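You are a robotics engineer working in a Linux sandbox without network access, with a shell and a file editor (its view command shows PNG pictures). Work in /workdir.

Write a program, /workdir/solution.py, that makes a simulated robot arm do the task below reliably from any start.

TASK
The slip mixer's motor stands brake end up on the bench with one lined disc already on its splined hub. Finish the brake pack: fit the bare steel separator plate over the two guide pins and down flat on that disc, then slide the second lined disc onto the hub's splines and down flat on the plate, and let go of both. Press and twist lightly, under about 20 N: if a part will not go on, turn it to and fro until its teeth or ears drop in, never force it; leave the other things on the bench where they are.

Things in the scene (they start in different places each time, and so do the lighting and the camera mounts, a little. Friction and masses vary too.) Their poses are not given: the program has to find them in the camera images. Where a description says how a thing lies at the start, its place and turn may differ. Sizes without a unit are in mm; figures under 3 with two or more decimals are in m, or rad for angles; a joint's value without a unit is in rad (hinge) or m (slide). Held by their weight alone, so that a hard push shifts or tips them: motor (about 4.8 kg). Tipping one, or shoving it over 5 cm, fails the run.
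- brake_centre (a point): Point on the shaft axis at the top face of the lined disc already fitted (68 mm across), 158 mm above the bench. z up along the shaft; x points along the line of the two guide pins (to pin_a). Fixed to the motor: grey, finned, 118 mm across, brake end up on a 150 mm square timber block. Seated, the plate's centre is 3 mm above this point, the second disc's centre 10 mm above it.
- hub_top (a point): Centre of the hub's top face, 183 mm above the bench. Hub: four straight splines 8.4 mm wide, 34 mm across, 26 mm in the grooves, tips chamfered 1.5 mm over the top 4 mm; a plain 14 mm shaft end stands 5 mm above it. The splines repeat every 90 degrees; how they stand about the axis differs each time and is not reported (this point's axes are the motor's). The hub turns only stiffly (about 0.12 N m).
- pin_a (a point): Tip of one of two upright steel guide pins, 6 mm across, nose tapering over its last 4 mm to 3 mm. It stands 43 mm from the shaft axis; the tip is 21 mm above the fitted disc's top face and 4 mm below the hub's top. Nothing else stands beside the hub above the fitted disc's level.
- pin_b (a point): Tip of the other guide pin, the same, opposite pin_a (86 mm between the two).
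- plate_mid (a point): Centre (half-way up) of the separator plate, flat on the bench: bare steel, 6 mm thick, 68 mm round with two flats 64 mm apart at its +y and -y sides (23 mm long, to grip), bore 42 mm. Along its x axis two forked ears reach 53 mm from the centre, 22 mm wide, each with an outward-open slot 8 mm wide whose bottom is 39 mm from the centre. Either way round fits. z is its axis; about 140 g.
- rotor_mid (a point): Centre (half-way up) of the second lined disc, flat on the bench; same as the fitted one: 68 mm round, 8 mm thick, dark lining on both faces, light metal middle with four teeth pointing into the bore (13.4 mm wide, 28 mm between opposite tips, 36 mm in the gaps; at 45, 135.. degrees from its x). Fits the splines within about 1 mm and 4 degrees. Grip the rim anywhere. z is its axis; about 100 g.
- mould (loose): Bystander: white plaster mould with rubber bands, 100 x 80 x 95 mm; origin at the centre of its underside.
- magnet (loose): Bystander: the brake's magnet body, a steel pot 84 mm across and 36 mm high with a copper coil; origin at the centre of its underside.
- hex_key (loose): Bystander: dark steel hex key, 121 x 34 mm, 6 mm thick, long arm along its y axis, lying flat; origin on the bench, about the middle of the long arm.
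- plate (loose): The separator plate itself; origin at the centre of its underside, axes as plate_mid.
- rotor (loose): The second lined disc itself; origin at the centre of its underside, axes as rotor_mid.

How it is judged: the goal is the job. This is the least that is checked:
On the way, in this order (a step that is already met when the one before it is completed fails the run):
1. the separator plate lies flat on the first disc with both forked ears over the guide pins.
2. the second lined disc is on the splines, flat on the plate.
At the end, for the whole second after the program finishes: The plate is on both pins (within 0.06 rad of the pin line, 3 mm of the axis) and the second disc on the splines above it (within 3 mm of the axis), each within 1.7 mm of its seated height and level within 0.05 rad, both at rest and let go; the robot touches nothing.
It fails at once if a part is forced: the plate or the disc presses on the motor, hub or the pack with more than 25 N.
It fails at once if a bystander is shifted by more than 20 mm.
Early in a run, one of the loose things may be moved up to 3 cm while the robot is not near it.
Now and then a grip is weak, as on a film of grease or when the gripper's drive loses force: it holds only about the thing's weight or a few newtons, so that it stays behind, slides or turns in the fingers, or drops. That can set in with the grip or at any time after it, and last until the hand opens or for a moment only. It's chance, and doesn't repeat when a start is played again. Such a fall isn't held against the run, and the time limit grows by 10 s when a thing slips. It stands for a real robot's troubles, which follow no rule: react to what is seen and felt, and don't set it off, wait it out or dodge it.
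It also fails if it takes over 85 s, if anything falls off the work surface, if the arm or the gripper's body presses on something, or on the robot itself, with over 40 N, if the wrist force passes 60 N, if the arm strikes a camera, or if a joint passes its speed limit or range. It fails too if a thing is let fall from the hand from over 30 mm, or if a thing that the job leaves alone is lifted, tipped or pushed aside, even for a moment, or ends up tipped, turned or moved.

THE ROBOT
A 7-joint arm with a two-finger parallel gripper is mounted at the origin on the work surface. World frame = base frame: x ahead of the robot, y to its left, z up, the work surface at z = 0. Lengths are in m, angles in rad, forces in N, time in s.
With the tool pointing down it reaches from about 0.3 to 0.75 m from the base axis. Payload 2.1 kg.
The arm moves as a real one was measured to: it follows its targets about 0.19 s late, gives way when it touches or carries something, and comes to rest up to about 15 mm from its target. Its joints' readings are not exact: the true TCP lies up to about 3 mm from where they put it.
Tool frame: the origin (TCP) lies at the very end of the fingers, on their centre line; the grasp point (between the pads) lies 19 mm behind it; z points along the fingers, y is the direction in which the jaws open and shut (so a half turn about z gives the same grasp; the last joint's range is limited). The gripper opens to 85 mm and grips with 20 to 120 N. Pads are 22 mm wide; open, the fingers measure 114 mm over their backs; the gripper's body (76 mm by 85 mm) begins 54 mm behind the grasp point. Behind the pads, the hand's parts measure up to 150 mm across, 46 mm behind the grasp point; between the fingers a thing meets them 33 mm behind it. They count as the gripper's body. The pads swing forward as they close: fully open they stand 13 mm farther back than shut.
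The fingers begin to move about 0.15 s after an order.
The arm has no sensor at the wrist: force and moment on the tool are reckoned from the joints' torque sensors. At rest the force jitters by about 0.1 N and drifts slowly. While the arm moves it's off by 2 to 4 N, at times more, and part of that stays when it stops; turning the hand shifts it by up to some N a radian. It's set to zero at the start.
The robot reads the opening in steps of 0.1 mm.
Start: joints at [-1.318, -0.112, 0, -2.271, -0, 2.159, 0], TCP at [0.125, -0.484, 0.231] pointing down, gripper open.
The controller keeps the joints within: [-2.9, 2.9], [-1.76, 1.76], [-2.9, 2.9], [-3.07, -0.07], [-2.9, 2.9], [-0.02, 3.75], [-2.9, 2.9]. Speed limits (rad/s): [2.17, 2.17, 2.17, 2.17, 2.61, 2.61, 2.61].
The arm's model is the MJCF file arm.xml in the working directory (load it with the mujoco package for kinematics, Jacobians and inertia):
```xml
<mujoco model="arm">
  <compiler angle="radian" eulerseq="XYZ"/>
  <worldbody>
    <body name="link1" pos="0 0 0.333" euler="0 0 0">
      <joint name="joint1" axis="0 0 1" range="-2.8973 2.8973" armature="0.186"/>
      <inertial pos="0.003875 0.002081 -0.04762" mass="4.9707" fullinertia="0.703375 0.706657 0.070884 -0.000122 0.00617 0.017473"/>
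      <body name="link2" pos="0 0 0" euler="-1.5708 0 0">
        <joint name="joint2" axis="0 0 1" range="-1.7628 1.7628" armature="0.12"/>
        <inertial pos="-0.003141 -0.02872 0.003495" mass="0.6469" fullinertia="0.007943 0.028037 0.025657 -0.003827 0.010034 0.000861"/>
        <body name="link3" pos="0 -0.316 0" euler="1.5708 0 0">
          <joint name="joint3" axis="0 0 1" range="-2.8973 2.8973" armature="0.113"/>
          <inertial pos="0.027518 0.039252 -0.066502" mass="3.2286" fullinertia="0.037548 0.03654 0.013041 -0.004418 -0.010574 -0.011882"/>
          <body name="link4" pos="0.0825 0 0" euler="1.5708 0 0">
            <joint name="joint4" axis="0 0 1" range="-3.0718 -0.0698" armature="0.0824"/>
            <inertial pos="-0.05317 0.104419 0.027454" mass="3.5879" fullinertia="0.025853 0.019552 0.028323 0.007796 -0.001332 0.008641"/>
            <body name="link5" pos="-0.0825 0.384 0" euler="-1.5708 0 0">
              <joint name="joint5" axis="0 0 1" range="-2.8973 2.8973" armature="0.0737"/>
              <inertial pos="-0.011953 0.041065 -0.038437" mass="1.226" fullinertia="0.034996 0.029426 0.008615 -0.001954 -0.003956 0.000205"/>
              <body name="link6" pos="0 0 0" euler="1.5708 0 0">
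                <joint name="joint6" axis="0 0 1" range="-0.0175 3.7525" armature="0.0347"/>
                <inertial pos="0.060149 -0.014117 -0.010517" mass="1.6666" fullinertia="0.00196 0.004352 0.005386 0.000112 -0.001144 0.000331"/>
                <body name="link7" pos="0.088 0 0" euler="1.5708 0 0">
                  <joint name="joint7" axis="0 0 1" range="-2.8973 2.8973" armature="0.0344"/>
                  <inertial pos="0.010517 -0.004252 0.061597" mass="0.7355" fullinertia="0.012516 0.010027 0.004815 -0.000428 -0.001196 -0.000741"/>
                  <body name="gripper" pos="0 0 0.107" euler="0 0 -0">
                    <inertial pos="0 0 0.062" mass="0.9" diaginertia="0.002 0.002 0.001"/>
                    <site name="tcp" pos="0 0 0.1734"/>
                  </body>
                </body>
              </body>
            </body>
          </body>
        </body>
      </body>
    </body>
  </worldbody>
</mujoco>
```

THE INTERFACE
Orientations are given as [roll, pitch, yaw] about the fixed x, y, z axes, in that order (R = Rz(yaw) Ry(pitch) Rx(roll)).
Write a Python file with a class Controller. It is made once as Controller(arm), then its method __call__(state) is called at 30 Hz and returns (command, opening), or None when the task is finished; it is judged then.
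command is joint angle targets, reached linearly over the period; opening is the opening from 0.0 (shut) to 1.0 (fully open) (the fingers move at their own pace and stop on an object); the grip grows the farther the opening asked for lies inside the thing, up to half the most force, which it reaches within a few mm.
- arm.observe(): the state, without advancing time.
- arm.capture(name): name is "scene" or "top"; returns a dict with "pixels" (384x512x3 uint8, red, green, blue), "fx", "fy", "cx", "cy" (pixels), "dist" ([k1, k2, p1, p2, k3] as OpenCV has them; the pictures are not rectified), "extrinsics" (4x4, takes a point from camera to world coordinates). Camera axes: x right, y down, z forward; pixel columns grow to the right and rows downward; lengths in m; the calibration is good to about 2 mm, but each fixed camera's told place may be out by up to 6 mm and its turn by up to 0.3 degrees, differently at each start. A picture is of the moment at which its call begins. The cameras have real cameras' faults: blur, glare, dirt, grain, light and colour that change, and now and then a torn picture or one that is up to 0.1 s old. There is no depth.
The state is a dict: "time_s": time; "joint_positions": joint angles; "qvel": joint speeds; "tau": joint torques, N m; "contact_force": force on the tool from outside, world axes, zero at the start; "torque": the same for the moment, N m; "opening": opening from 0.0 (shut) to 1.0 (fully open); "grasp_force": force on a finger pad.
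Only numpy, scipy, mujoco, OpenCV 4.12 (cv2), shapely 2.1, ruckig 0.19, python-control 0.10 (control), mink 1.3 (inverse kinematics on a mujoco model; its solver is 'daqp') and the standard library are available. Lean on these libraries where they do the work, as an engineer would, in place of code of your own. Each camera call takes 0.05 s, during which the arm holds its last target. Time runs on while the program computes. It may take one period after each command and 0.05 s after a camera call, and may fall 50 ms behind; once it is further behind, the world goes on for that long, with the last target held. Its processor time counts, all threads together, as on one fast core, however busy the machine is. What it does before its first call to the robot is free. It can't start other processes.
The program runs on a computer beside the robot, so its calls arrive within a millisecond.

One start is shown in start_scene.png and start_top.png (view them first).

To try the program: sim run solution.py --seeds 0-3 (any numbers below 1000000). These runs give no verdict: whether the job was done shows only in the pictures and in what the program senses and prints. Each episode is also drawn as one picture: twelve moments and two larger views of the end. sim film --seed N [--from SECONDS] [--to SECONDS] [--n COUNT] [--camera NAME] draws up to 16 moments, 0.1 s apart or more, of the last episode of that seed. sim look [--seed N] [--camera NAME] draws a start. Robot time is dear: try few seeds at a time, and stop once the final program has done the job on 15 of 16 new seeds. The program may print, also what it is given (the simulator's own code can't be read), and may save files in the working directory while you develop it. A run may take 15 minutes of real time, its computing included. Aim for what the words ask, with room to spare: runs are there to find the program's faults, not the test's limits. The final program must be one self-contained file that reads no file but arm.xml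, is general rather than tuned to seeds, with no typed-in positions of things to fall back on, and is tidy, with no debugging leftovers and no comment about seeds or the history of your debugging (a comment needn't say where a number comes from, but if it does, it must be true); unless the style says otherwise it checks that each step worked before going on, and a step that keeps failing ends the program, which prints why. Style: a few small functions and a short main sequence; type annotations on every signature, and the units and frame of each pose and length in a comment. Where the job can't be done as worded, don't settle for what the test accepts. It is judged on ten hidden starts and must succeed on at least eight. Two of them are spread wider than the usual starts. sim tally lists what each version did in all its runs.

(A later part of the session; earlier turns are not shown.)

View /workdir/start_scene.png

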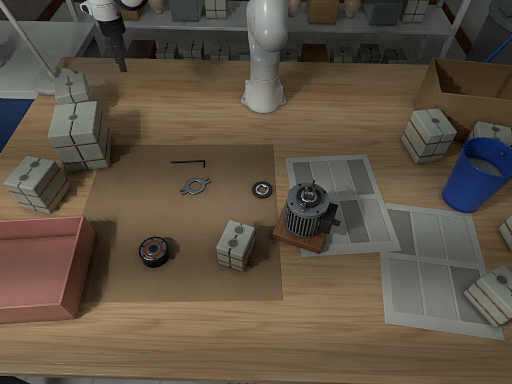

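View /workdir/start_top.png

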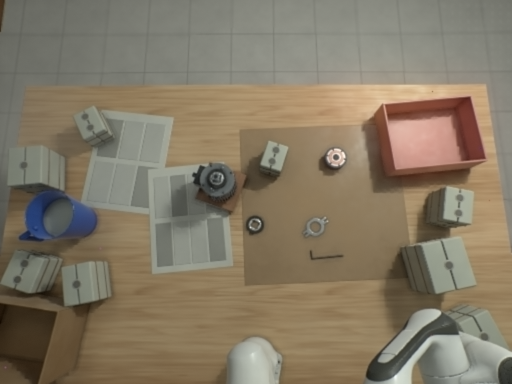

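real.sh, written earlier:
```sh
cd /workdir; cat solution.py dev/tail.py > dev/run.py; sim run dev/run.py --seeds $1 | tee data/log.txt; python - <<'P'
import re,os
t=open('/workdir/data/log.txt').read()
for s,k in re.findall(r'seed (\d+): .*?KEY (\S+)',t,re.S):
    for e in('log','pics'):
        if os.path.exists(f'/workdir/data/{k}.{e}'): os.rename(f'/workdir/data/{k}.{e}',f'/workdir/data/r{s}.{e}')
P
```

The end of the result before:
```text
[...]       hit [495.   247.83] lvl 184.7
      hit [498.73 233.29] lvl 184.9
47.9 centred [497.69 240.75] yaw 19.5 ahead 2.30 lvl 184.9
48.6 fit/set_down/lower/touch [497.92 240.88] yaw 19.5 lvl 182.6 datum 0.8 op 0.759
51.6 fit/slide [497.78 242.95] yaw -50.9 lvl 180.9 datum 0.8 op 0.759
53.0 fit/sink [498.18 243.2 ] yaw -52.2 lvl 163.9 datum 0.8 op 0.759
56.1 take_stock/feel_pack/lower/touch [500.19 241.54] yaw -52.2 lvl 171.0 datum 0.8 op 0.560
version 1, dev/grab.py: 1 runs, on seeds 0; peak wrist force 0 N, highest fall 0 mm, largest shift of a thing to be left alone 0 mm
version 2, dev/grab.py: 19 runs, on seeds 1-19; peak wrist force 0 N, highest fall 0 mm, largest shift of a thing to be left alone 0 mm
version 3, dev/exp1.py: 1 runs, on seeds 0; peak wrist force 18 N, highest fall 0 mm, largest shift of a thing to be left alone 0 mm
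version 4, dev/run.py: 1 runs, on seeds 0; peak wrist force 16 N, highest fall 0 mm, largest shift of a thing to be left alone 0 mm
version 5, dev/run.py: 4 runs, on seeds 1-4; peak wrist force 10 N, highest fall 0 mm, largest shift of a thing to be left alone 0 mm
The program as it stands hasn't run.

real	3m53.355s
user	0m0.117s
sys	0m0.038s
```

```bash
cd /workdir; python - <<'E'
import pickle,numpy as np
np.set_printoptions(precision=2,suppress=True,linewidth=170)
for f,a,b in ((4,5.9,7.3),(4,12.7,13.4),(1,6.1,7.3)):
  L=pickle.load(open(f'data/r{f}.log','rb')); print()
  for l in L:
    t=l['time_s']
    if a<t<b: print(round(t,2),l['tag'][-10:],round(l['level']*1e3,2),l['pose'][:2]*1e3,np.degrees(l['pose'][3]).round(1),l['contact_force'],round(l['opening'],3),round(l['grasp_force']),l['lag']*1e3)
E
sim film --seed 2 --from 11.6 --to 11.7 --n 1 --camera scene
```

```text

5.91 ower/touch 0.29 [ 511.97 -351.91] -40.4 [1.73 0.78 1.53] 1.0 0 [ 0.17 -0.44 -0.09]
5.94 ower/touch -0.4 [ 512.   -351.93] -40.4 [1.59 0.7  1.74] 1.0 0 [ 0.13 -0.41 -0.07]
5.97 ower/touch -0.47 [ 512.13 -352.06] -40.4 [-0.07  2.21  2.35] 1.0 0 [ 0.   -0.29 -0.66]
6.01 ower/touch -0.43 [ 512.46 -352.29] -40.4 [1.62 0.51 1.3 ] 1.0 0 [-0.33 -0.05 -1.37]
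6.04 fetch/grip -0.51 [ 512.52 -352.35] -40.4 [-1.    2.62  5.46] 1.0 2 [ 0.  0. -0.]
6.08 fetch/grip -0.56 [ 512.48 -352.38] -40.4 [-0.1   3.27  7.44] 1.0 4 [-0.    0.    0.04]
6.11 fetch/grip -0.56 [ 512.47 -352.38] -40.4 [-0.2   3.38  7.61] 1.0 4 [-0.   -0.    0.05]
6.14 fetch/grip -0.32 [ 512.59 -352.45] -40.4 [0.49 2.24 1.41] 1.0 1 [-0.    0.    0.01]
6.17 fetch/grip 0.02 [ 512.73 -352.55] -40.4 [ 1.69  0.66 -0.03] 1.0 0 [ 0.   -0.    0.15]
6.21 fetch/grip 0.58 [ 512.98 -352.73] -40.4 [2.13 0.68 0.1 ] 1.0 0 [ 0.   -0.    0.15]
6.24 fetch/grip 0.82 [ 513.26 -352.91] -40.4 [2.06 0.84 0.07] 0.988 0 [-0.    0.    0.09]
6.28 fetch/grip 0.86 [ 513.47 -353.07] -40.4 [1.47 0.55 0.13] 0.969 0 [-0.   -0.    0.05]
6.31 fetch/grip 0.86 [ 513.62 -353.16] -40.4 [ 1.48  0.54 -0.2 ] 0.951 0 [0.   0.   0.05]
6.34 fetch/grip 0.85 [ 513.86 -353.33] -40.4 [ 1.63 -0.02 -0.35] 0.93 0 [ 0.   -0.    0.01]
6.38 fetch/grip 0.94 [ 514.18 -353.55] -40.4 [ 1.08 -0.2  -0.26] 0.912 0 [ 0.   -0.   -0.09]
6.41 fetch/grip 1.05 [ 514.68 -353.89] -40.4 [ 1.79 -0.33 -0.21] 0.893 0 [ 0.  -0.  -0.2]
6.44 fetch/grip 1.05 [ 515.05 -354.15] -40.4 [ 1.36 -0.34 -0.05] 0.873 0 [ 0.    0.   -0.25]
6.47 fetch/grip 0.99 [ 515.24 -354.28] -40.4 [ 1.26 -0.22 -0.44] 0.855 0 [-0.    0.   -0.19]
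6.51 fetch/grip 0.84 [ 515.37 -354.37] -40.4 [ 1.16  0.07 -0.43] 0.835 0 [-0.    0.   -0.09]
6.54 fetch/grip 0.75 [ 515.45 -354.42] -40.4 [ 1.44  0.28 -0.71] 0.816 0 [-0.  0. -0.]
6.58 fetch/grip 0.8 [ 515.64 -354.54] -40.4 [ 1.52  1.13 -0.35] 0.798 0 [ 0.   -0.   -0.06]
6.61 fetch/grip 0.92 [ 516.03 -354.79] -40.4 [1.57 0.8  0.22] 0.777 1 [ 0.    0.   -0.22]
6.64 fetch/grip 1.01 [ 516.43 -355.1 ] -40.4 [1.87 0.66 0.41] 0.759 1 [-0.   -0.   -0.34]
6.67 fetch/grip 0.85 [ 516.52 -355.19] -40.4 [-0.67  2.06 11.94] 0.742 15 [ 0.    0.   -0.37]
6.71 fetch/grip 1.04 [ 516.82 -355.44] -40.4 [-1.45  1.2   7.61] 0.726 44 [ 0.   -0.   -0.89]
6.74 fetch/grip 1.32 [ 517.04 -355.61] -40.3 [ 1.77 -0.51 -1.71] 0.717 66 [-0.    0.   -1.37]
6.78 fetch/grip 1.47 [ 517.09 -355.64] -40.3 [ 1.75 -0.26 -1.42] 0.716 65 [-0.    0.   -1.55]
6.81 fetch/grip 1.32 [ 517.1  -355.72] -40.4 [ 1.81 -0.18 -1.07] 0.716 65 [-0.   0.  -1.4]
6.84 fetch/grip 1.2 [ 517.27 -355.95] -40.4 [ 2.67 -0.39  1.81] 0.716 66 [-0.   -0.   -1.28]
6.88 fetch/grip 1.26 [ 517.5  -356.19] -40.4 [1.78 0.11 0.74] 0.716 65 [ 0.   -0.   -1.34]
6.91 fetch/grip 1.31 [ 517.7  -356.46] -40.4 [ 2.23  0.17 -0.59] 0.716 65 [ 0.    0.   -1.39]
6.94 fetch/grip 1.65 [ 517.66 -356.63] -40.4 [ 2.32 -0.35 -0.31] 0.737 23 [ 0.   -0.   -1.26]
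6.97 fetch/grip 1.34 [ 517.42 -356.79] -40.4 [ 2.26 -0.2   0.23] 0.739 18 [ 0.   -0.   -0.92]
7.01 fetch/grip 1.1 [ 517.24 -356.97] -40.4 [2.18 0.06 1.4 ] 0.743 12 [ 0.   -0.   -0.58]
7.04 ck/release 1.0 [ 517.26 -357.22] -40.5 [1.95 0.29 1.51] 0.743 12 [ 0.  0. -0.]
7.08 ck/release 1.09 [ 517.42 -357.54] -40.5 [ 2.81 -0.51 -0.29] 0.743 12 [-0.16  0.32 -0.09]
7.11 ck/release 1.11 [ 517.32 -357.75] -40.5 [ 2.37 -0.09  0.08] 0.743 12 [-0.06  0.52 -0.11]
7.14 ck/release 1.15 [ 517.45 -358.05] -40.5 [ 2.4  -0.25 -0.27] 0.743 12 [-0.19  0.82 -0.15]
7.17 ck/release 1.13 [ 517.55 -358.22] -40.5 [ 2.17 -0.07  0.97] 0.743 12 [-0.29  1.   -0.13]
7.21 ck/release 1.46 [ 517.56 -358.23] -40.5 [ 2.72 -0.2   0.66] 0.759 0 [-0.3   1.   -0.12]
7.24 ck/release 2.64 [ 517.56 -358.22] -40.5 [ 2.79 -0.19  0.76] 0.81 0 [-0.3   1.   -0.12]
7.28 ck/release 3.99 [ 517.56 -358.22] -40.5 [ 2.61 -0.33  0.74] 0.864 0 [-0.3   1.   -0.13]

12.71 fetch/grip 1.06 [ 513.66 -359.49] -40.0 [ 1.93  1.31 -0.07] 0.912 0 [-0.    0.   -0.24]
12.74 fetch/grip 1.11 [ 514.14 -359.83] -40.0 [ 2.41  0.89 -0.2 ] 0.893 0 [ 0.   0.  -0.3]
12.78 fetch/grip 1.04 [ 514.39 -360.  ] -40.0 [ 1.76  1.18 -0.35] 0.873 0 [-0.    0.   -0.27]
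12.81 fetch/grip 0.92 [ 514.56 -360.12] -40.0 [ 1.83  1.05 -0.29] 0.855 0 [-0.    0.   -0.16]
12.84 fetch/grip 0.74 [ 514.67 -360.19] -40.0 [ 1.73  1.08 -0.55] 0.835 0 [-0.   -0.   -0.02]
12.88 fetch/grip 0.68 [ 514.74 -360.24] -40.0 [ 1.45  1.37 -1.15] 0.816 0 [-0.    0.    0.03]
12.91 fetch/grip 0.77 [ 515.   -360.39] -40.0 [ 2.04  1.99 -0.88] 0.798 0 [ 0.   -0.   -0.07]
12.94 fetch/grip 0.9 [ 515.39 -360.67] -40.0 [ 1.96  1.72 -0.46] 0.777 1 [ 0.   -0.   -0.24]
12.97 fetch/grip 1.0 [ 515.77 -360.92] -40.0 [1.97 1.31 0.04] 0.759 1 [ 0.   -0.   -0.37]
13.01 fetch/grip 0.82 [ 515.87 -360.98] -40.0 [-1.13  3.42 12.88] 0.742 16 [ 0.   -0.   -0.38]
13.04 fetch/grip 1.03 [ 516.21 -361.19] -40.0 [-1.48  2.6   7.09] 0.726 44 [-0.   -0.   -0.92]
13.07 fetch/grip 1.31 [ 516.47 -361.27] -40.0 [ 1.27  0.6  -2.06] 0.717 66 [ 0.  -0.  -1.4]
13.11 fetch/grip 1.47 [ 516.57 -361.26] -40.0 [ 1.57  1.25 -1.69] 0.716 65 [ 0.    0.   -1.58]
13.14 fetch/grip 1.31 [ 516.63 -361.28] -40.0 [ 1.33  1.17 -0.99] 0.716 65 [ 0.   -0.   -1.43]
13.18 fetch/grip 1.19 [ 516.83 -361.41] -40.0 [1.63 0.45 1.76] 0.716 66 [-0.   -0.   -1.31]
13.21 fetch/grip 1.24 [ 517.11 -361.53] -40.0 [0.85 1.62 1.39] 0.716 65 [-0.    0.   -1.36]
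13.24 fetch/grip 1.3 [ 517.37 -361.68] -40.0 [ 1.21  1.42 -0.16] 0.716 65 [ 0.    0.   -1.41]
13.28 fetch/grip 1.65 [ 517.41 -361.72] -40.0 [ 1.54  0.89 -0.36] 0.739 20 [ 0.   -0.   -1.27]
13.31 fetch/grip 1.35 [ 517.32 -361.65] -40.0 [1.17 1.39 2.21] 0.74 17 [-0.    0.   -0.93]
13.34 fetch/grip 1.17 [ 517.34 -361.66] -40.0 [1.18 1.55 2.04] 0.742 14 [ 0.    0.   -0.72]
13.38 ck/release 1.13 [ 517.43 -361.72] -40.0 [0.97 1.58 1.63] 0.742 14 [ 0.  0. -0.]

6.13 ower/touch -0.74 [517.25  14.96] -2.5 [-5.68  4.33 17.59] 1.0 9 [ 0.15  0.17 -0.39]
6.17 ower/touch -0.6 [517.49  14.96] -2.5 [0.04 3.16 2.88] 1.0 0 [-0.08  0.16 -1.19]
6.2 fetch/grip -0.67 [517.58  14.97] -2.5 [-3.08  3.69  8.16] 1.0 3 [ 0.  0. -0.]
6.23 fetch/grip -0.68 [517.57  14.97] -2.5 [-3.15  3.76  9.05] 1.0 4 [ 0.   -0.    0.02]
6.27 fetch/grip -0.69 [517.56  14.97] -2.5 [-3.38  3.8   9.2 ] 1.0 4 [-0.   -0.    0.03]
6.3 fetch/grip -0.48 [517.7   14.97] -2.5 [-1.97  3.5   2.38] 1.0 1 [ 0.   -0.    0.01]
6.33 fetch/grip -0.06 [517.95  14.98] -2.5 [-0.28  3.85  1.16] 1.0 0 [0.   0.   0.07]
6.37 fetch/grip 0.61 [518.39  14.99] -2.5 [-0.29  3.2   0.79] 1.0 0 [-0.    0.   -0.04]
6.4 fetch/grip 0.95 [518.82  15.01] -2.5 [-0.67  3.35  0.78] 0.988 0 [-0.   0.  -0.2]
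6.43 fetch/grip 1.06 [519.04  15.01] -2.5 [-0.54  3.88  0.38] 0.969 0 [ 0.    0.   -0.31]
6.47 fetch/grip 1.1 [519.07  15.01] -2.5 [-0.54  3.56 -0.2 ] 0.951 0 [-0.    0.   -0.35]
6.5 fetch/grip 1.07 [519.24  15.02] -2.5 [-0.18  3.3  -0.18] 0.93 0 [ 0.    0.   -0.36]
6.53 fetch/grip 1.08 [519.67  15.03] -2.5 [ 0.29  3.48 -0.48] 0.912 0 [ 0.    0.   -0.38]
6.57 fetch/grip 1.1 [520.22  15.05] -2.5 [ 1.01  3.87 -0.3 ] 0.893 0 [ 0.   0.  -0.4]
6.6 fetch/grip 1.02 [520.53  15.06] -2.5 [ 0.35  3.82 -0.66] 0.873 0 [-0.   -0.   -0.38]
6.63 fetch/grip 0.97 [520.8   15.06] -2.5 [ 0.55  3.64 -0.45] 0.855 0 [ 0.   -0.   -0.33]
6.67 fetch/grip 0.86 [520.99  15.06] -2.5 [ 0.2   3.63 -0.07] 0.835 0 [ 0.   -0.   -0.27]
6.7 fetch/grip 0.78 [521.06  15.07] -2.5 [-0.11  3.78 -0.54] 0.816 0 [ 0.    0.   -0.19]
6.73 fetch/grip 0.72 [521.25  15.07] -2.5 [ 0.16  3.73 -0.6 ] 0.798 0 [ 0.    0.   -0.13]
6.77 fetch/grip 0.68 [521.68  15.07] -2.5 [ 0.57  3.63 -0.39] 0.777 0 [ 0.    0.   -0.14]
6.8 fetch/grip 0.71 [522.24  15.09] -2.5 [0.82 2.91 0.09] 0.759 1 [ 0.   -0.   -0.19]
6.83 fetch/grip 0.62 [522.44  15.09] -2.5 [-2.49  3.96  9.53] 0.742 15 [ 0.   -0.   -0.29]
6.87 fetch/grip 0.73 [522.8  15.1] -2.5 [-2.83  3.95  7.31] 0.726 44 [ 0.    0.   -0.74]
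6.9 fetch/grip 0.87 [523.23  15.11] -2.5 [ 0.19  3.97 -0.5 ] 0.716 65 [ 0.    0.   -1.11]
6.93 fetch/grip 1.05 [523.48  15.12] -2.5 [ 0.73  4.19 -1.58] 0.716 65 [-0.    0.   -1.28]
6.97 fetch/grip 0.92 [523.57  15.12] -2.5 [-0.32  3.92  3.21] 0.716 66 [ 0.    0.   -1.16]
7.0 fetch/grip 0.9 [523.93  15.12] -2.5 [1.61 4.02 1.1 ] 0.716 65 [-0.    0.   -1.13]
7.03 fetch/grip 0.91 [524.26  15.14] -2.5 [0.69 3.89 1.51] 0.716 65 [ 0.   -0.   -1.14]
7.07 fetch/grip 0.95 [524.53  15.14] -2.5 [0.62 3.66 0.24] 0.716 65 [ 0.   -0.   -1.18]
7.1 fetch/grip 0.91 [524.68  15.15] -2.5 [0.56 3.62 1.74] 0.716 65 [ 0.   -0.   -1.15]
7.13 fetch/grip 0.94 [524.76  15.15] -2.5 [0.12 3.63 0.91] 0.716 65 [ 0.   -0.   -1.17]
7.17 fetch/grip 0.94 [524.77  15.15] -2.5 [0.12 3.45 0.47] 0.716 65 [ 0.    0.   -1.17]
7.2 ravel/rise 0.94 [524.85  15.15] -2.5 [0.04 3.34 0.26] 0.716 65 [ 0.  0. -0.]
7.23 ravel/rise -0.01 [525.17  15.16] -2.5 [0.13 3.49 0.91] 0.716 65 [-0.32 -0.01  0.01]
7.27 ravel/rise -0.06 [525.52  15.17] -2.5 [0.22 3.44 2.68] 0.716 66 [-0.66 -0.02  0.06]
picture: /workdir/pics/part_0_2.png
```

```bash
cd /workdir; python -c "
import cv2; a=cv2.imread('pics/part_0_2.png'); print(a.shape); h,w=a.shape[:2]; cv2.imwrite('data/a.png',cv2.resize(a[int(.25*h):int(.7*h),int(.45*w):int(.8*w)],None,fx=5*512/w,fy=5*512/w,interpolation=cv2.INTER_CUBIC))"
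```

View /workdir/data/a.png

```text
(450, 1200, 3)
```

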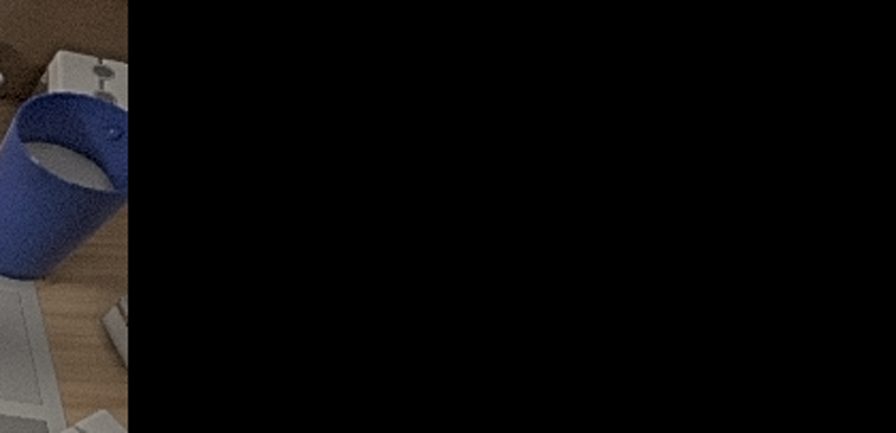

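```bash
cd /workdir; PYTHONPATH=dev python - <<'E'
from ed import Ed
e=Ed(); rep,between=e.rep,e.between
rep("        self.afloat = False  # x and y are left free\n","")
between("        free = [0, 1]","        speed = keep",'''        keep = np.eye(7)
        if self.press:
            self.goal[2] = self.pose[2]
            keep -= np.outer(np.linalg.pinv(jacobian)[:, 2], jacobian[2])  # removes up-and-down motion
        past.append(self.joints_for(self.goal))
''')
between("    def grip(self","        if self.state[\"opening\"] < GRIP + 0.04",'''    def grip(self, part: Part, give: float = 0.0) -> Steps:
        """Close gently on `part`, keeping the fingertips at their level.

        `give` is the share of any sideways push that the hand goes along with in each period.
        """
        tips = self.goal[2] + tips_behind(1.0) + 0.0003  # m, a hair above what they may stand on
        for self.opening in [*np.linspace(1.0, part.opening - 0.04, 18), *[GRIP] * 12]:
            self.goal[:2] += give * (self.pose - self.goal)[:2]
            self.goal[2] = tips - tips_behind(max(self.opening, part.opening))
            yield
''')
rep('''top - part.thickness))
        yield from hand.grip(part)''','''top - part.thickness))
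        yield from hand.grip(part, give=0.15)''')
between("        for ahead in (0.007, -0.007)","                return (yield from self.set_down",'''        for angle in self.pin_yaw + np.arange(5) * np.pi / 2:  # it is on top of the shaft, or has slid
            if (yield from self.slide(part, self.axis + 0.009 * heading(angle), self.pin_yaw)):
''')
rep("(0.015, part.twist)","(TOUCH[0], part.twist)")
rep("np.clip(ahead, -0.011, 0.011)  # m, the pads' half width","np.clip(ahead, -0.015, 0.015)  # m; the pads hold nothing farther out")
rep("return excess > -SEAT_TOLERANCE","return excess > -0.65 * part.thickness")
rep('''    def fit(self''','''    def calibrate(self) -> None:
        """Correct the cameras by where the plate was felt to be centred.

        Their error shifts the motor, and also the plate along the pads when it is picked up.
        """
        if self.centred is None:
            return
        carried = np.outer(heading(self.centred[2]), heading(self.source[3]))  # error to shift in the hand
        effect = np.eye(2) - carried
        error = np.linalg.solve(effect.T @ effect + 0.2 * np.eye(2), effect.T @ (self.centred[:2] - self.motor[:2]))
        self.eyes.correction[:2] = error
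        self.axis = self.centred[:2] + carried @ error

    def fit(self''')
rep("        yield from job.install(DISC)","        job.calibrate()\n        yield from job.install(DISC)")
rep("as flat poses\n","as flat poses\n        self.correction = np.zeros(3)  # flat pose added to their mean, once touch has shown its error\n")
rep("return (poses - self.offsets)[good].mean(0)","return (poses - self.offsets)[good].mean(0) + self.correction")
rep('"""Both cameras. Their mean is taken as true; each one\'s offset from it is remembered."""','"""Both cameras, and each one\'s offset from their mean for when only one can see."""')
e.save()
m=Ed('/workdir/dev/m1.py'); m.rep("part.symmetry)],None","part.symmetry)]+s.correction,None"); m.save()
m=Ed('/workdir/dev/mock.py'); m.rep("r.normal(0,.003,2)","r.normal(0,.005,2)"); m.save()
E
export OMP_NUM_THREADS=1 OPENBLAS_NUM_THREADS=1; sed -i "s/centres {n}/cam {(S.cam*1e3).round()} centres {n}/" dev/m1.py; time python dev/m1.py 100-131
```

```text
100 True t=75.0 peak 11.3 side 10.7 cam [-0. 11.] centres 5 vmax 0.61 -0.4 plate; -0.4 disc; done; 
101 False t=110.0 peak 11.7 side 5.5 cam [7. 8.] centres 2 vmax 0.55 the plate will not pass the shaft end; the plate will not pass the shaft end; the plate will not pass the shaft end; -0.1 plate; 
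102 True t=45.9 peak 10.5 side 6.6 cam [-4.  2.] centres 2 vmax 0.49 -0.3 plate; -0.0 disc; done; 
103 True t=50.9 peak 14.8 side 14.5 cam [-6.  0.] centres 2 vmax 0.51 -0.3 plate; -0.3 disc; done; 
104 True t=45.4 peak 10.6 side 5.8 cam [ 2. -1.] centres 1 vmax 0.57 -0.3 plate; -0.4 disc; done; 
105 True t=51.2 peak 10.2 side 8.1 cam [-2. -8.] centres 2 vmax 0.63 -0.2 plate; -0.4 disc; done; 
106 True t=43.9 peak 14.8 side 7.0 cam [-1.  1.] centres 1 vmax 0.56 -0.1 plate; -0.4 disc; done; 
107 True t=50.5 peak 9.9 side 7.1 cam [ 3. -4.] centres 2 vmax 0.47 -0.2 plate; -0.1 disc; done; 
108 True t=48.2 peak 11.3 side 8.1 cam [7. 1.] centres 2 vmax 0.46 -0.2 plate; +0.1 disc; done; 
109 True t=72.4 peak 13.8 side 10.3 cam [-3.  4.] centres 5 vmax 0.65 -0.4 plate; -0.4 disc; done; 
110 True t=58.5 peak 11.9 side 11.1 cam [2. 3.] centres 3 vmax 0.47 -0.2 plate; -0.5 disc; done; 
111 True t=60.5 peak 14.3 side 14.0 cam [3. 7.] centres 3 vmax 0.52 -0.8 plate; -0.7 disc; done; 
112 True t=54.0 peak 11.9 side 9.6 cam [  5. -10.] centres 2 vmax 0.64 -0.4 plate; -0.4 disc; done; 
113 True t=49.2 peak 9.7 side 6.6 cam [ 1. -2.] centres 2 vmax 0.49 -0.1 plate; +0.0 disc; done; 
114 True t=43.6 peak 11.3 side 6.1 cam [2. 2.] centres 1 vmax 0.46 -0.3 plate; -0.3 disc; done; 
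115 True t=48.6 peak 17.1 side 8.5 cam [ 0. -3.] centres 2 vmax 0.47 -0.2 plate; -0.2 disc; done; 
116 True t=51.4 peak 12.3 side 9.9 cam [-8. -4.] centres 2 vmax 0.47 -0.1 plate; -0.3 disc; done; 
117 True t=44.2 peak 16.3 side 11.0 cam [-1. -3.] centres 1 vmax 0.47 -0.0 plate; -0.3 disc; done; 
118 True t=50.6 peak 9.4 side 6.6 cam [-1.  6.] centres 2 vmax 0.62 -0.2 plate; -0.1 disc; done; 
119 True t=58.7 peak 12.1 side 6.0 cam [-2. -4.] centres 3 vmax 0.69 -0.2 plate; +0.7 disc; done; 
120 True t=55.0 peak 10.4 side 7.2 cam [-3.  3.] centres 3 vmax 0.55 -0.2 plate; +0.1 disc; done; 
121 True t=47.7 peak 12.1 side 8.0 cam [-7.  7.] centres 2 vmax 0.47 -0.1 plate; -0.1 disc; done; 
122 True t=43.8 peak 11.9 side 5.7 cam [ 3. -4.] centres 1 vmax 0.61 -0.2 plate; -0.2 disc; done; 
123 True t=47.0 peak 10.6 side 7.9 cam [ 7. -1.] centres 2 vmax 0.49 -0.1 plate; -0.2 disc; done; 
124 True t=55.3 peak 12.1 side 9.1 cam [-2.  4.] centres 3 vmax 0.47 -0.1 plate; -0.1 disc; done; 
125 True t=47.4 peak 12.1 side 9.9 cam [-8. -1.] centres 2 vmax 0.54 -1.1 plate; -0.2 disc; done; 
126 True t=52.2 peak 11.1 side 9.5 cam [1. 8.] centres 2 vmax 0.65 -0.8 plate; +0.0 disc; done; 
127 True t=56.8 peak 13.6 side 9.6 cam [-6.  5.] centres 3 vmax 0.66 +0.0 plate; +0.0 disc; done; 
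128 True t=57.2 peak 10.7 side 10.7 cam [3. 0.] centres 3 vmax 0.57 -0.4 plate; -0.4 disc; done; 
129 True t=48.4 peak 15.0 side 11.9 cam [-3.  4.] centres 2 vmax 0.48 -0.2 plate; -0.0 disc; done; 
130 True t=58.2 peak 12.3 side 9.8 cam [-5. -3.] centres 3 vmax 0.57 -0.1 plate; +0.0 disc; done; 
131 True t=58.1 peak 11.5 side 6.6 cam [2. 1.] centres 3 vmax 0.56 -0.3 plate; -0.3 disc; done; 

real	3m20.806s
user	12m34.849s
sys	0m1.381s
```

```bash
cd /workdir; python dev/an2.py 101 plate 5 22; python dev/pl.py data/mock109.pkl 36 70; cp data/a.png data/b.png; python dev/pl.py data/mock100.pkl 36 72
```

View /workdir/data/b.png

View /workdir/data/a.png

```text
== 101
5.1 fetch                          lvl 14.0 op 1.000 gf 0 hand [-178.6 -477.3] -116 part [-186.5 -485.5   -0. ] [63.5  0. ] [0. 0. 0.]
6.1 fetch/lower/touch              lvl 0.0 op 1.000 gf 1 hand [-179.4 -476.9] -116 part [-186.5 -485.5   -0. ] [63.5  0. ] [-3.7  2.1  6.8]
7.1 fetch/grip                     lvl 0.5 op 0.712 gf 60 hand [-179.  -477.2] -116 part [-184.2 -486.6    0. ] [63.7  0. ] [ 0.1 -0.7 -0.3]
8.0 fit/land/travel/rise           lvl 196.6 op 0.712 gf 60 hand [-179.9 -476.6] -116 part [-185.1 -486.2  196.2] [63.7  0.1] [ 0.  -0.  -1.2]
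11.5 fit/land/travel                lvl 195.7 op 0.712 gf 60 hand [8.1 7.9] 23 part [ 17.8  10.8 195.6] [-157.4    0.5] [-0.  -0.  -1.4]
12.1 fit/land/set_down/lower/touch  lvl 187.9 op 0.712 gf 60 hand [8.  7.7] 23 part [ 17.7  10.7 187.8] [-157.4    0.5] [-1.4 -0.4  2.1]
15.0 fit/land/slide                 lvl 187.5 op 0.712 gf 60 hand [12.7  1.9] 23 part [ 22.3   4.8 187.3] [-157.5    2.1] [-2.3 -6.5 12. ]
15.6 take_stock/put_back/rise       lvl 193.6 op 0.712 gf 60 hand [13.3  2.3] 23 part [ 22.9   5.2 193.4] [-157.5    2.1] [ 0.   0.  -1.4]
15.9 take_stock/put_back/travel/rise lvl 204.6 op 0.712 gf 60 hand [13.1  2.2] 23 part [ 22.7   5.1 204.2] [-157.5    2.2] [-0.  -0.  -1.2]
19.6 take_stock/put_back/travel     lvl 55.1 op 0.712 gf 60 hand [-178.4 -477.3] -116 part [-183.8 -487.3   54.9] [63.6  2.3] [ 0.  -0.  -1.4]
```

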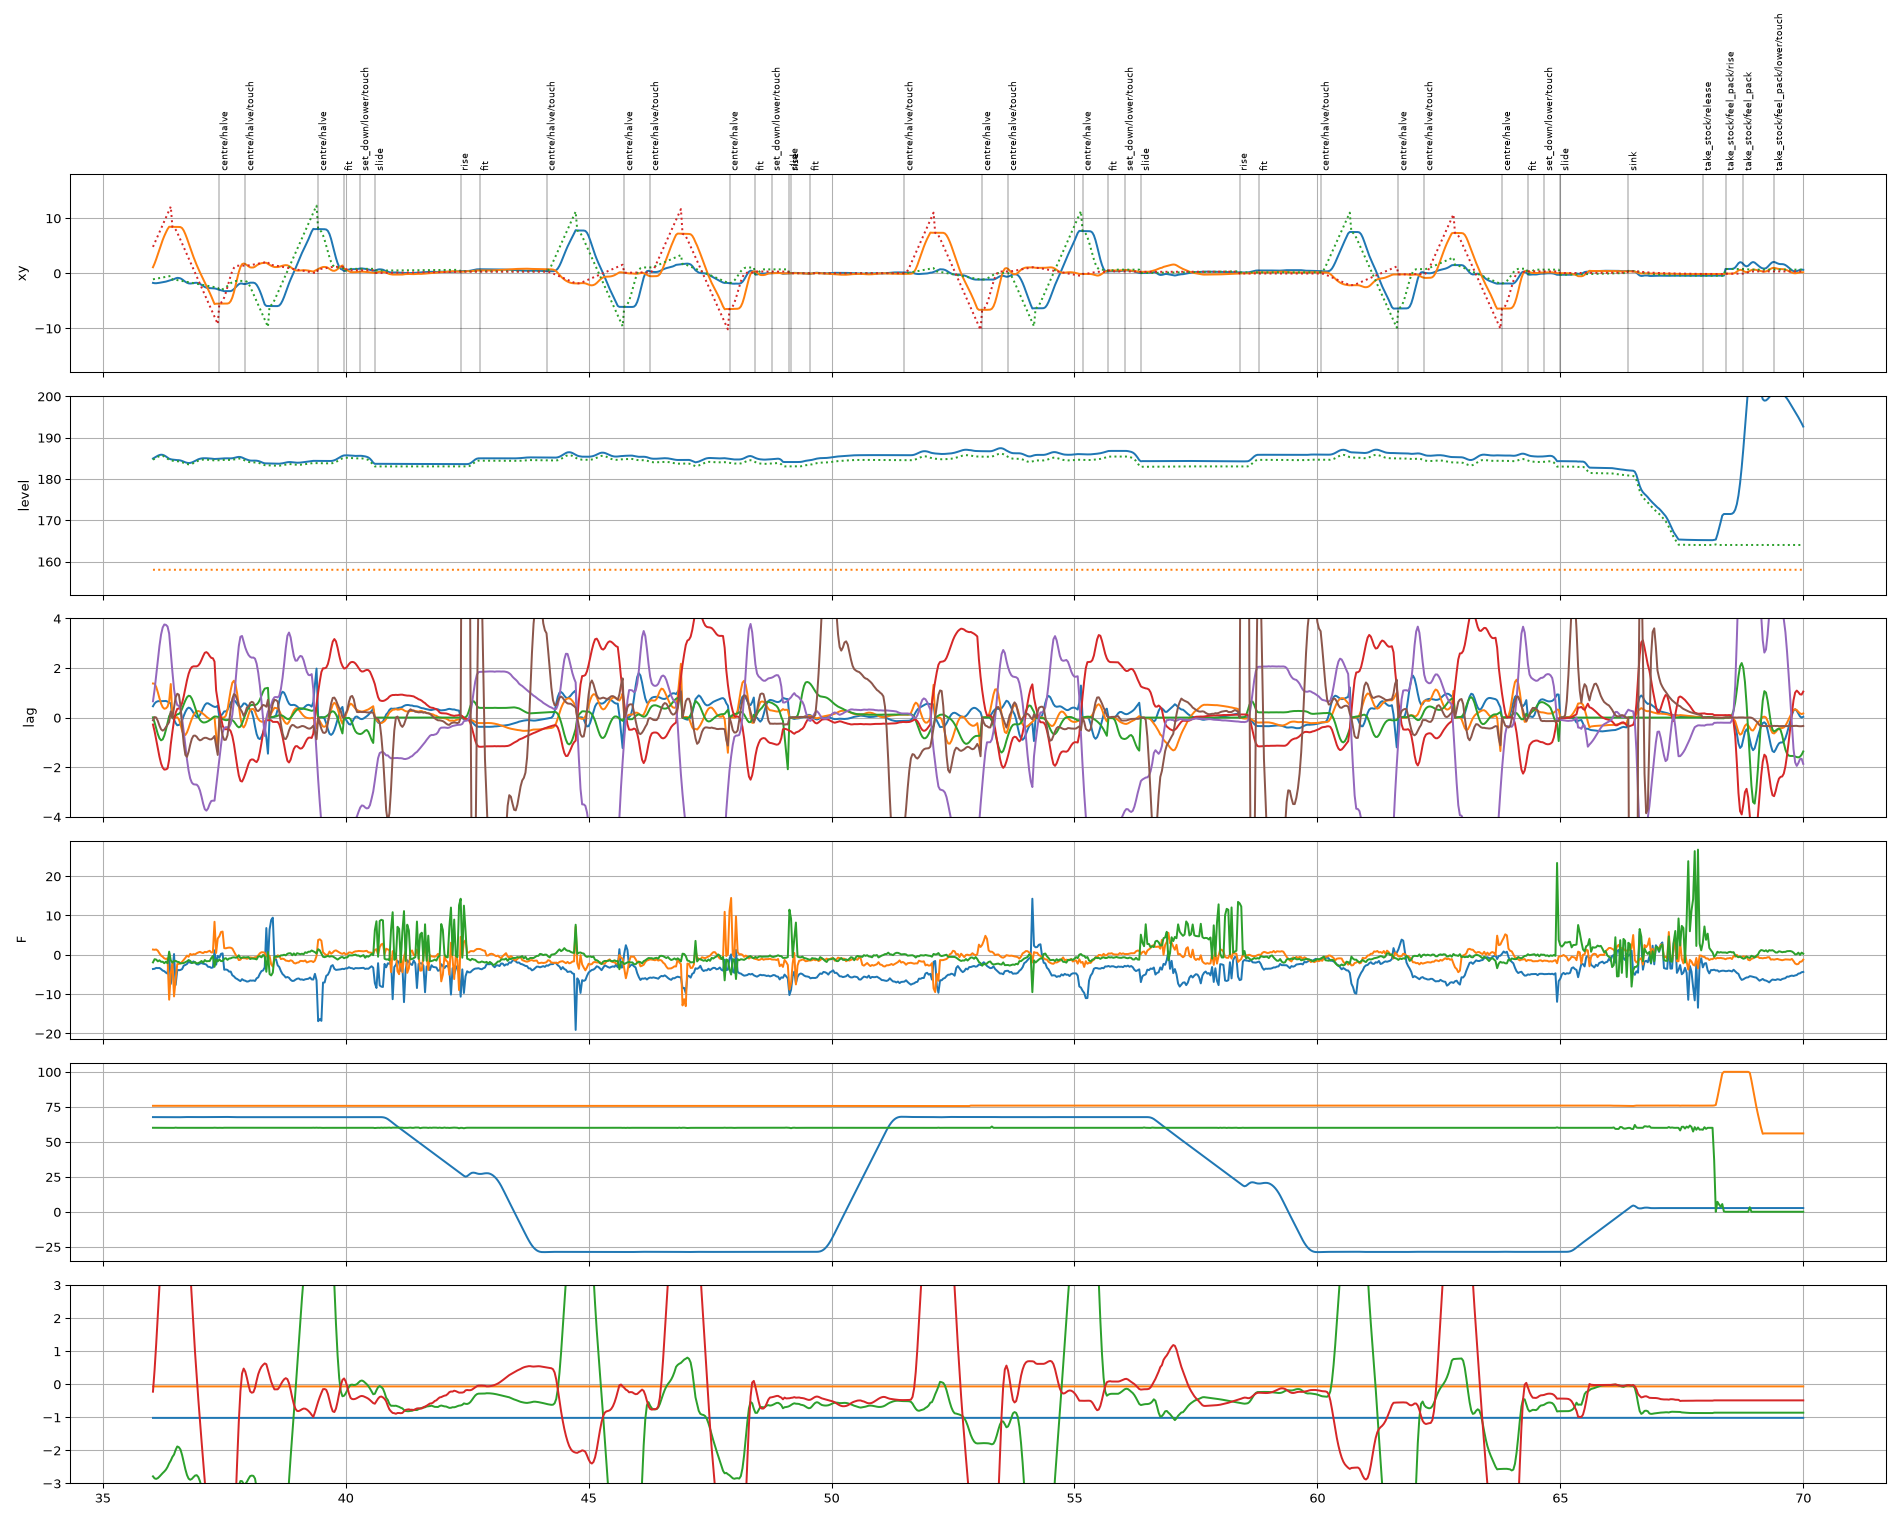

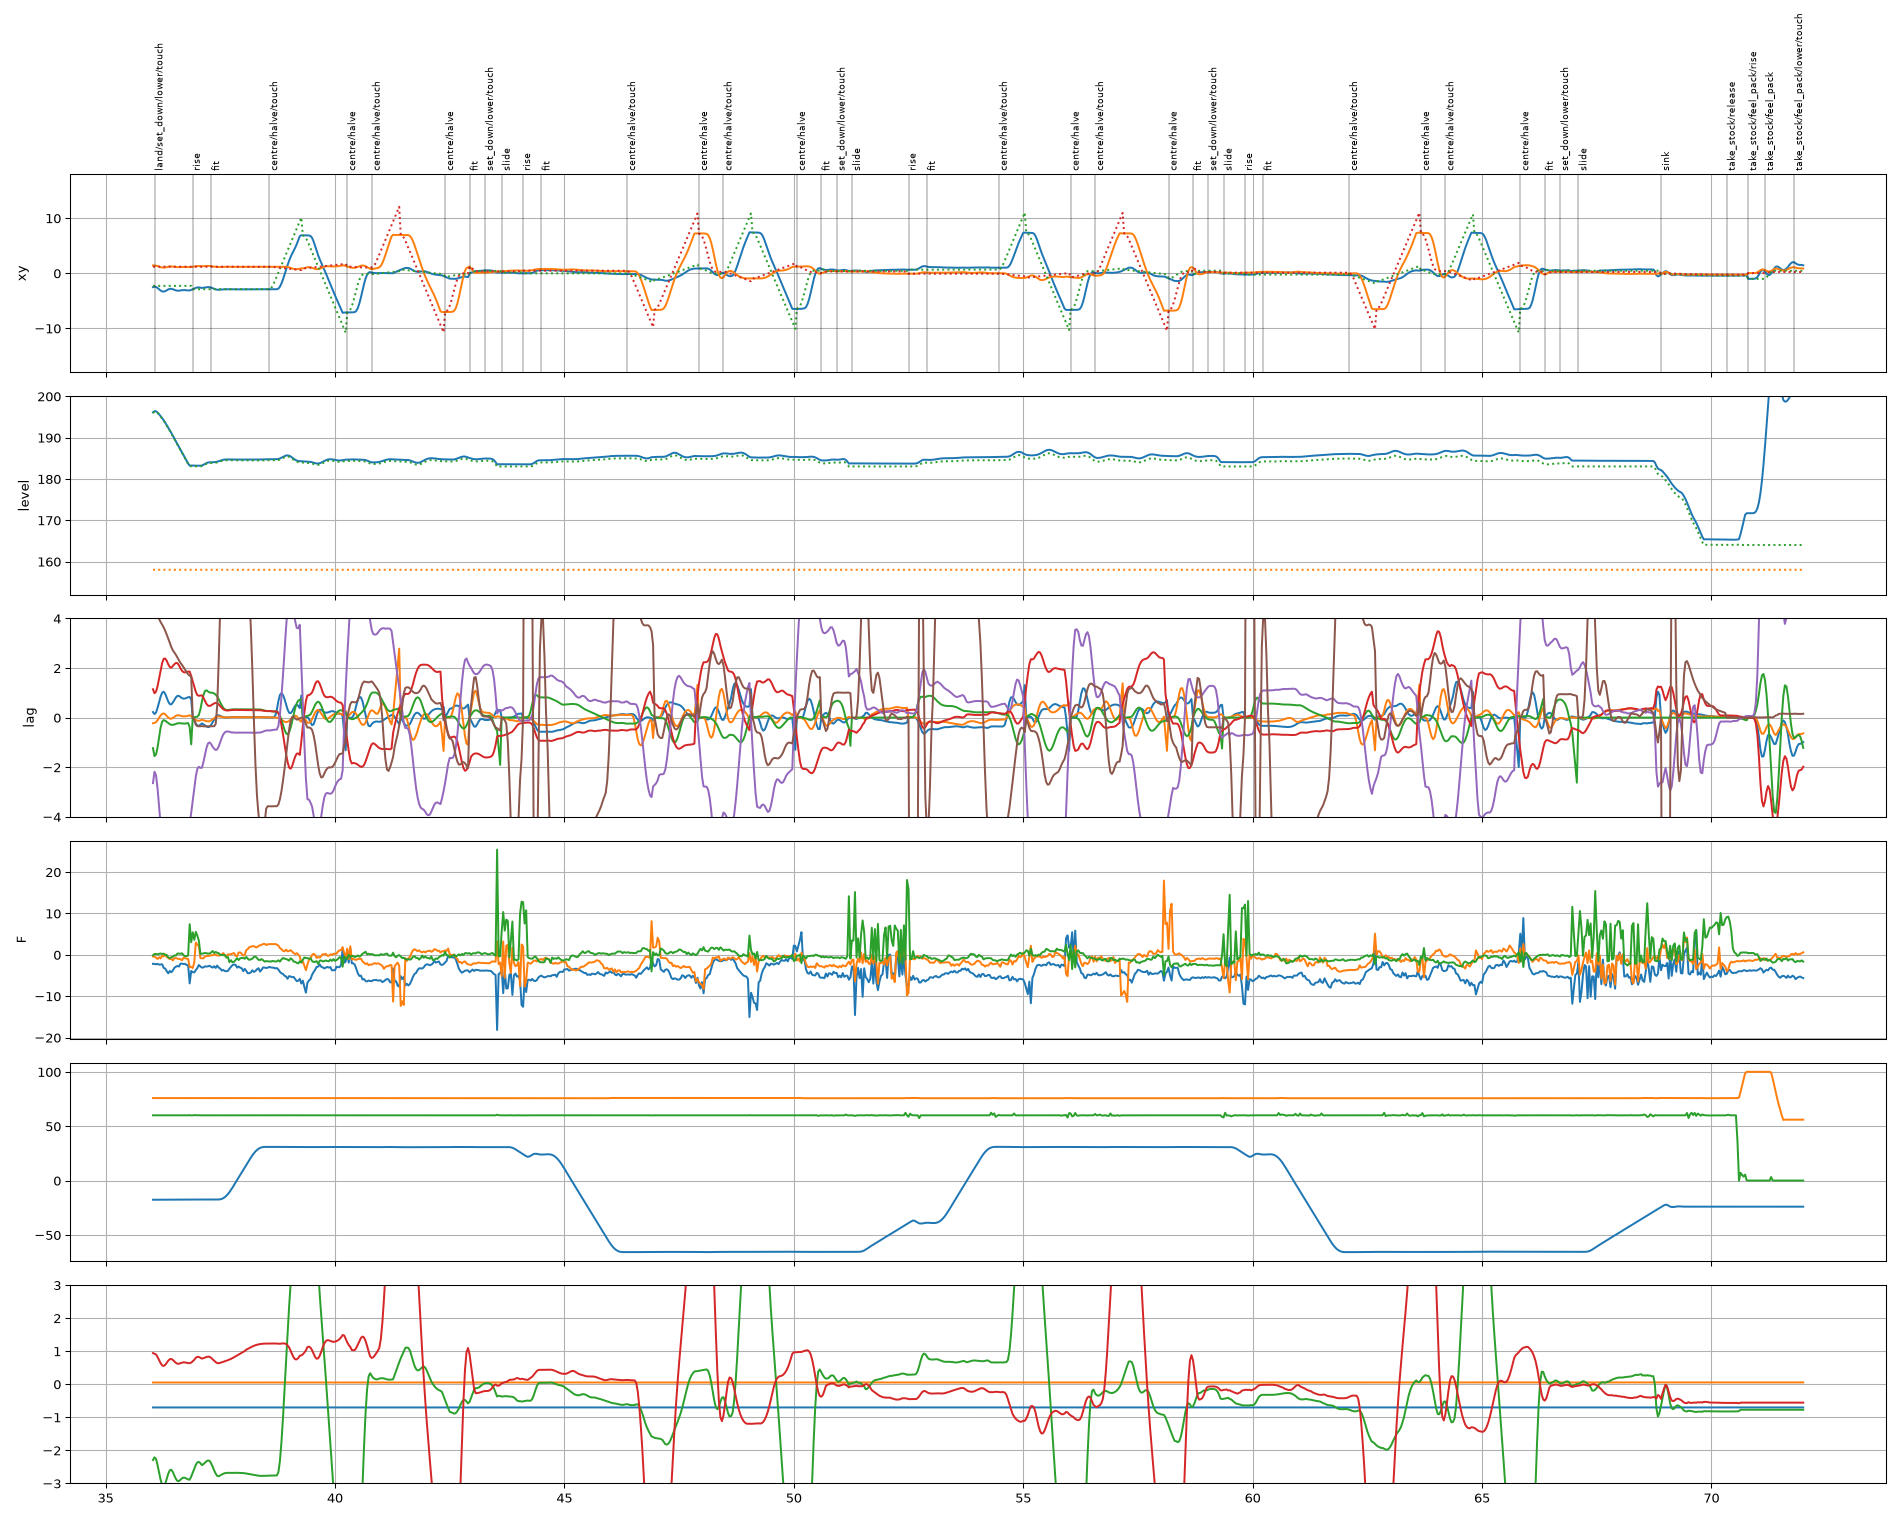

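```bash
cd /workdir; PYTHONPATH=dev python - <<'E'
from ed import Ed
e=Ed(); rep,between=e.rep,e.between
rep("deque(maxlen=3)","deque(maxlen=5)")
between("    @staticmethod\n    def easy_yaw","    def travel",'''    def pick_yaw(self, xy: Array, yaw: float) -> float:
        """Of the hand yaws a half turn apart, the one nearest the pin line that the last joint allows.

        The less a part is turned on its way, the more of the cameras' error cancels.
        """
        bearing = np.arctan2(xy[1], xy[0])
        nearest = self.pin_yaw + wrap(yaw - self.pin_yaw, np.pi)
        return nearest if abs(nearest - bearing) < 2.4 else bearing + wrap(yaw - bearing, np.pi)

''')
rep("        self.pin_yaw = self.easy_yaw(self.motor)\n","        self.pin_yaw = wrap(self.motor[2], np.pi)  # rad\n")
rep("self.easy_yaw(pose if part is PLATE else np.r_[pose[:2], jaws])","self.pick_yaw(pose[:2], pose[2] if part is PLATE else jaws)")
e.save()
E
time bash dev/real.sh 2,5,6,7 || true
```

```text
seed 2: ran (63.5 s, 0.8 s of it while the program computed)
  peaks (forces smoothed over 0.04 s; joint_speed as a share of its limit): {'wrist_N': 9.09, 'joint_speed': 0.53}
  printed:
    KEY k0.333317
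    no firm grip on the plate
    the pack's top is -0.6 mm from that of a seated plate
    no firm grip on the disc
    no firm grip on the disc
    no firm grip on the disc
    the disc is gripped askew
    giving up: the disc could not be fitted
seed 5: stopped at 86.19 s: the program stopped with an error, or used up its computing time (86.19 s, 0.89 s of it while the program computed)
  peaks (forces smoothed over 0.04 s; joint_speed as a share of its limit): {'wrist_N': 7.7, 'joint_speed': 0.43}
  printed:
    Traceback (most recent call last):
      File "/workdir/dev/run.py", line 801, in __call__
        o=super().__call__(st); h=s.hand
      File "/workdir/dev/run.py", line 779, in __call__
        next(self.steps)
        ~~~~^^^^^^^^^^^^
      File "/workdir/dev/run.py", line 771, in main
        yield from job.install(PLATE)
      File "/workdir/dev/run.py", line 752, in install
        yield from self.fit(part)
      File "/workdir/dev/run.py", line 687, in fit
        if (yield from self.land(part)):
            ^^^^^^^^^^^^^^^^^^^^^^^^^^
      File "/workdir/dev/run.py", line 629, in land
        if (yield from self.slide(part, self.axis + 0.009 * heading(angle), self.pin_yaw)):
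            ^^^^^^^^^^^^^^^^^^^^^^^^^^^^^^^^^^^^^^^^^^^^^^^^^^^^^^^^^^^^^^^^^^^^^^^^^^^^^
      File "/workdir/dev/run.py", line 595, in slide
        yield from hand.move([*xy, 0.0, yaw], (TOUCH[0], part.twist), dropped_or_binding)
      File "/workdir/dev/run.py", line 415, in move
        arrived += self.planner.update(path, out) == ruckig.Result.Finished
                   ~~~~~~~~~~~~~~~~~~~^^^^^^^^^^^
    ruckig.RuckigError: 
    [ruckig] error in step 2 in dof: 1 for t sync: 0.049061 input: 
    inp.synchronization = Synchronization.Phase
    inp.current_position = [0.5084328442438465, 0.134820835287303, 0.1822884689958585, -0.255404216600926]
    inp.current_velocity = [0.003360209058231633, -0.003610482284194686, 0, -0.0001389271637185444]
    inp.current_acceleration = [-0.09238101978597282, 0.1471831977678434, 0, 0]
    inp.target_position = [0.5084911269737511, 0.1347617905841839, 0.1822884689958585, -0.2554107335508164]
    inp.target_velocity = [0, 0, 0, 0]
    inp.target_acceleration = [0, 0, 0, 0]
    inp.max_velocity = [0.008, 0.008, 0.01995070116613771, 0.1]
    inp.max_acceleration = [0.25, 0.25, 0.25, 4]
    inp.max_jerk = [3, 3, 3, 30]
    inp.max_position = [inf, inf, inf, inf]
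    inp.min_position = [-inf, -inf, -inf, -inf]
    
    KEY k0.331841
    the plate will not pass the shaft end
    the plate will not pass the shaft end
    the part meets nothing sideways
seed 6: ran (45.33 s, 0.29 s of it while the program computed)
  peaks (forces smoothed over 0.04 s; joint_speed as a share of its limit): {'wrist_N': 8.91, 'joint_speed': 0.64}
  printed:
    KEY k0.359008
    the pack's top is -0.6 mm from that of a seated plate
    the pack's top is -0.5 mm from that of a seated disc
    the brake pack is complete
seed 7: ran (46.18 s, 0.17 s of it while the program computed)
  peaks (forces smoothed over 0.04 s; joint_speed as a share of its limit): {'wrist_N': 8.66, 'joint_speed': 0.55}
  printed:
    KEY k0.318684
    the pack's top is -0.7 mm from that of a seated plate
    the pack's top is -0.8 mm from that of a seated disc
    the brake pack is complete
seed 2 drawn, picture: /workdir/pics/film_30_2.png
seed 5 drawn, picture: /workdir/pics/film_30_5.png
seed 6 drawn, picture: /workdir/pics/film_30_6.png
seed 7 drawn, picture: /workdir/pics/film_30_7.png
4 run

real	4m5.141s
user	0m0.116s
sys	0m0.034s
```

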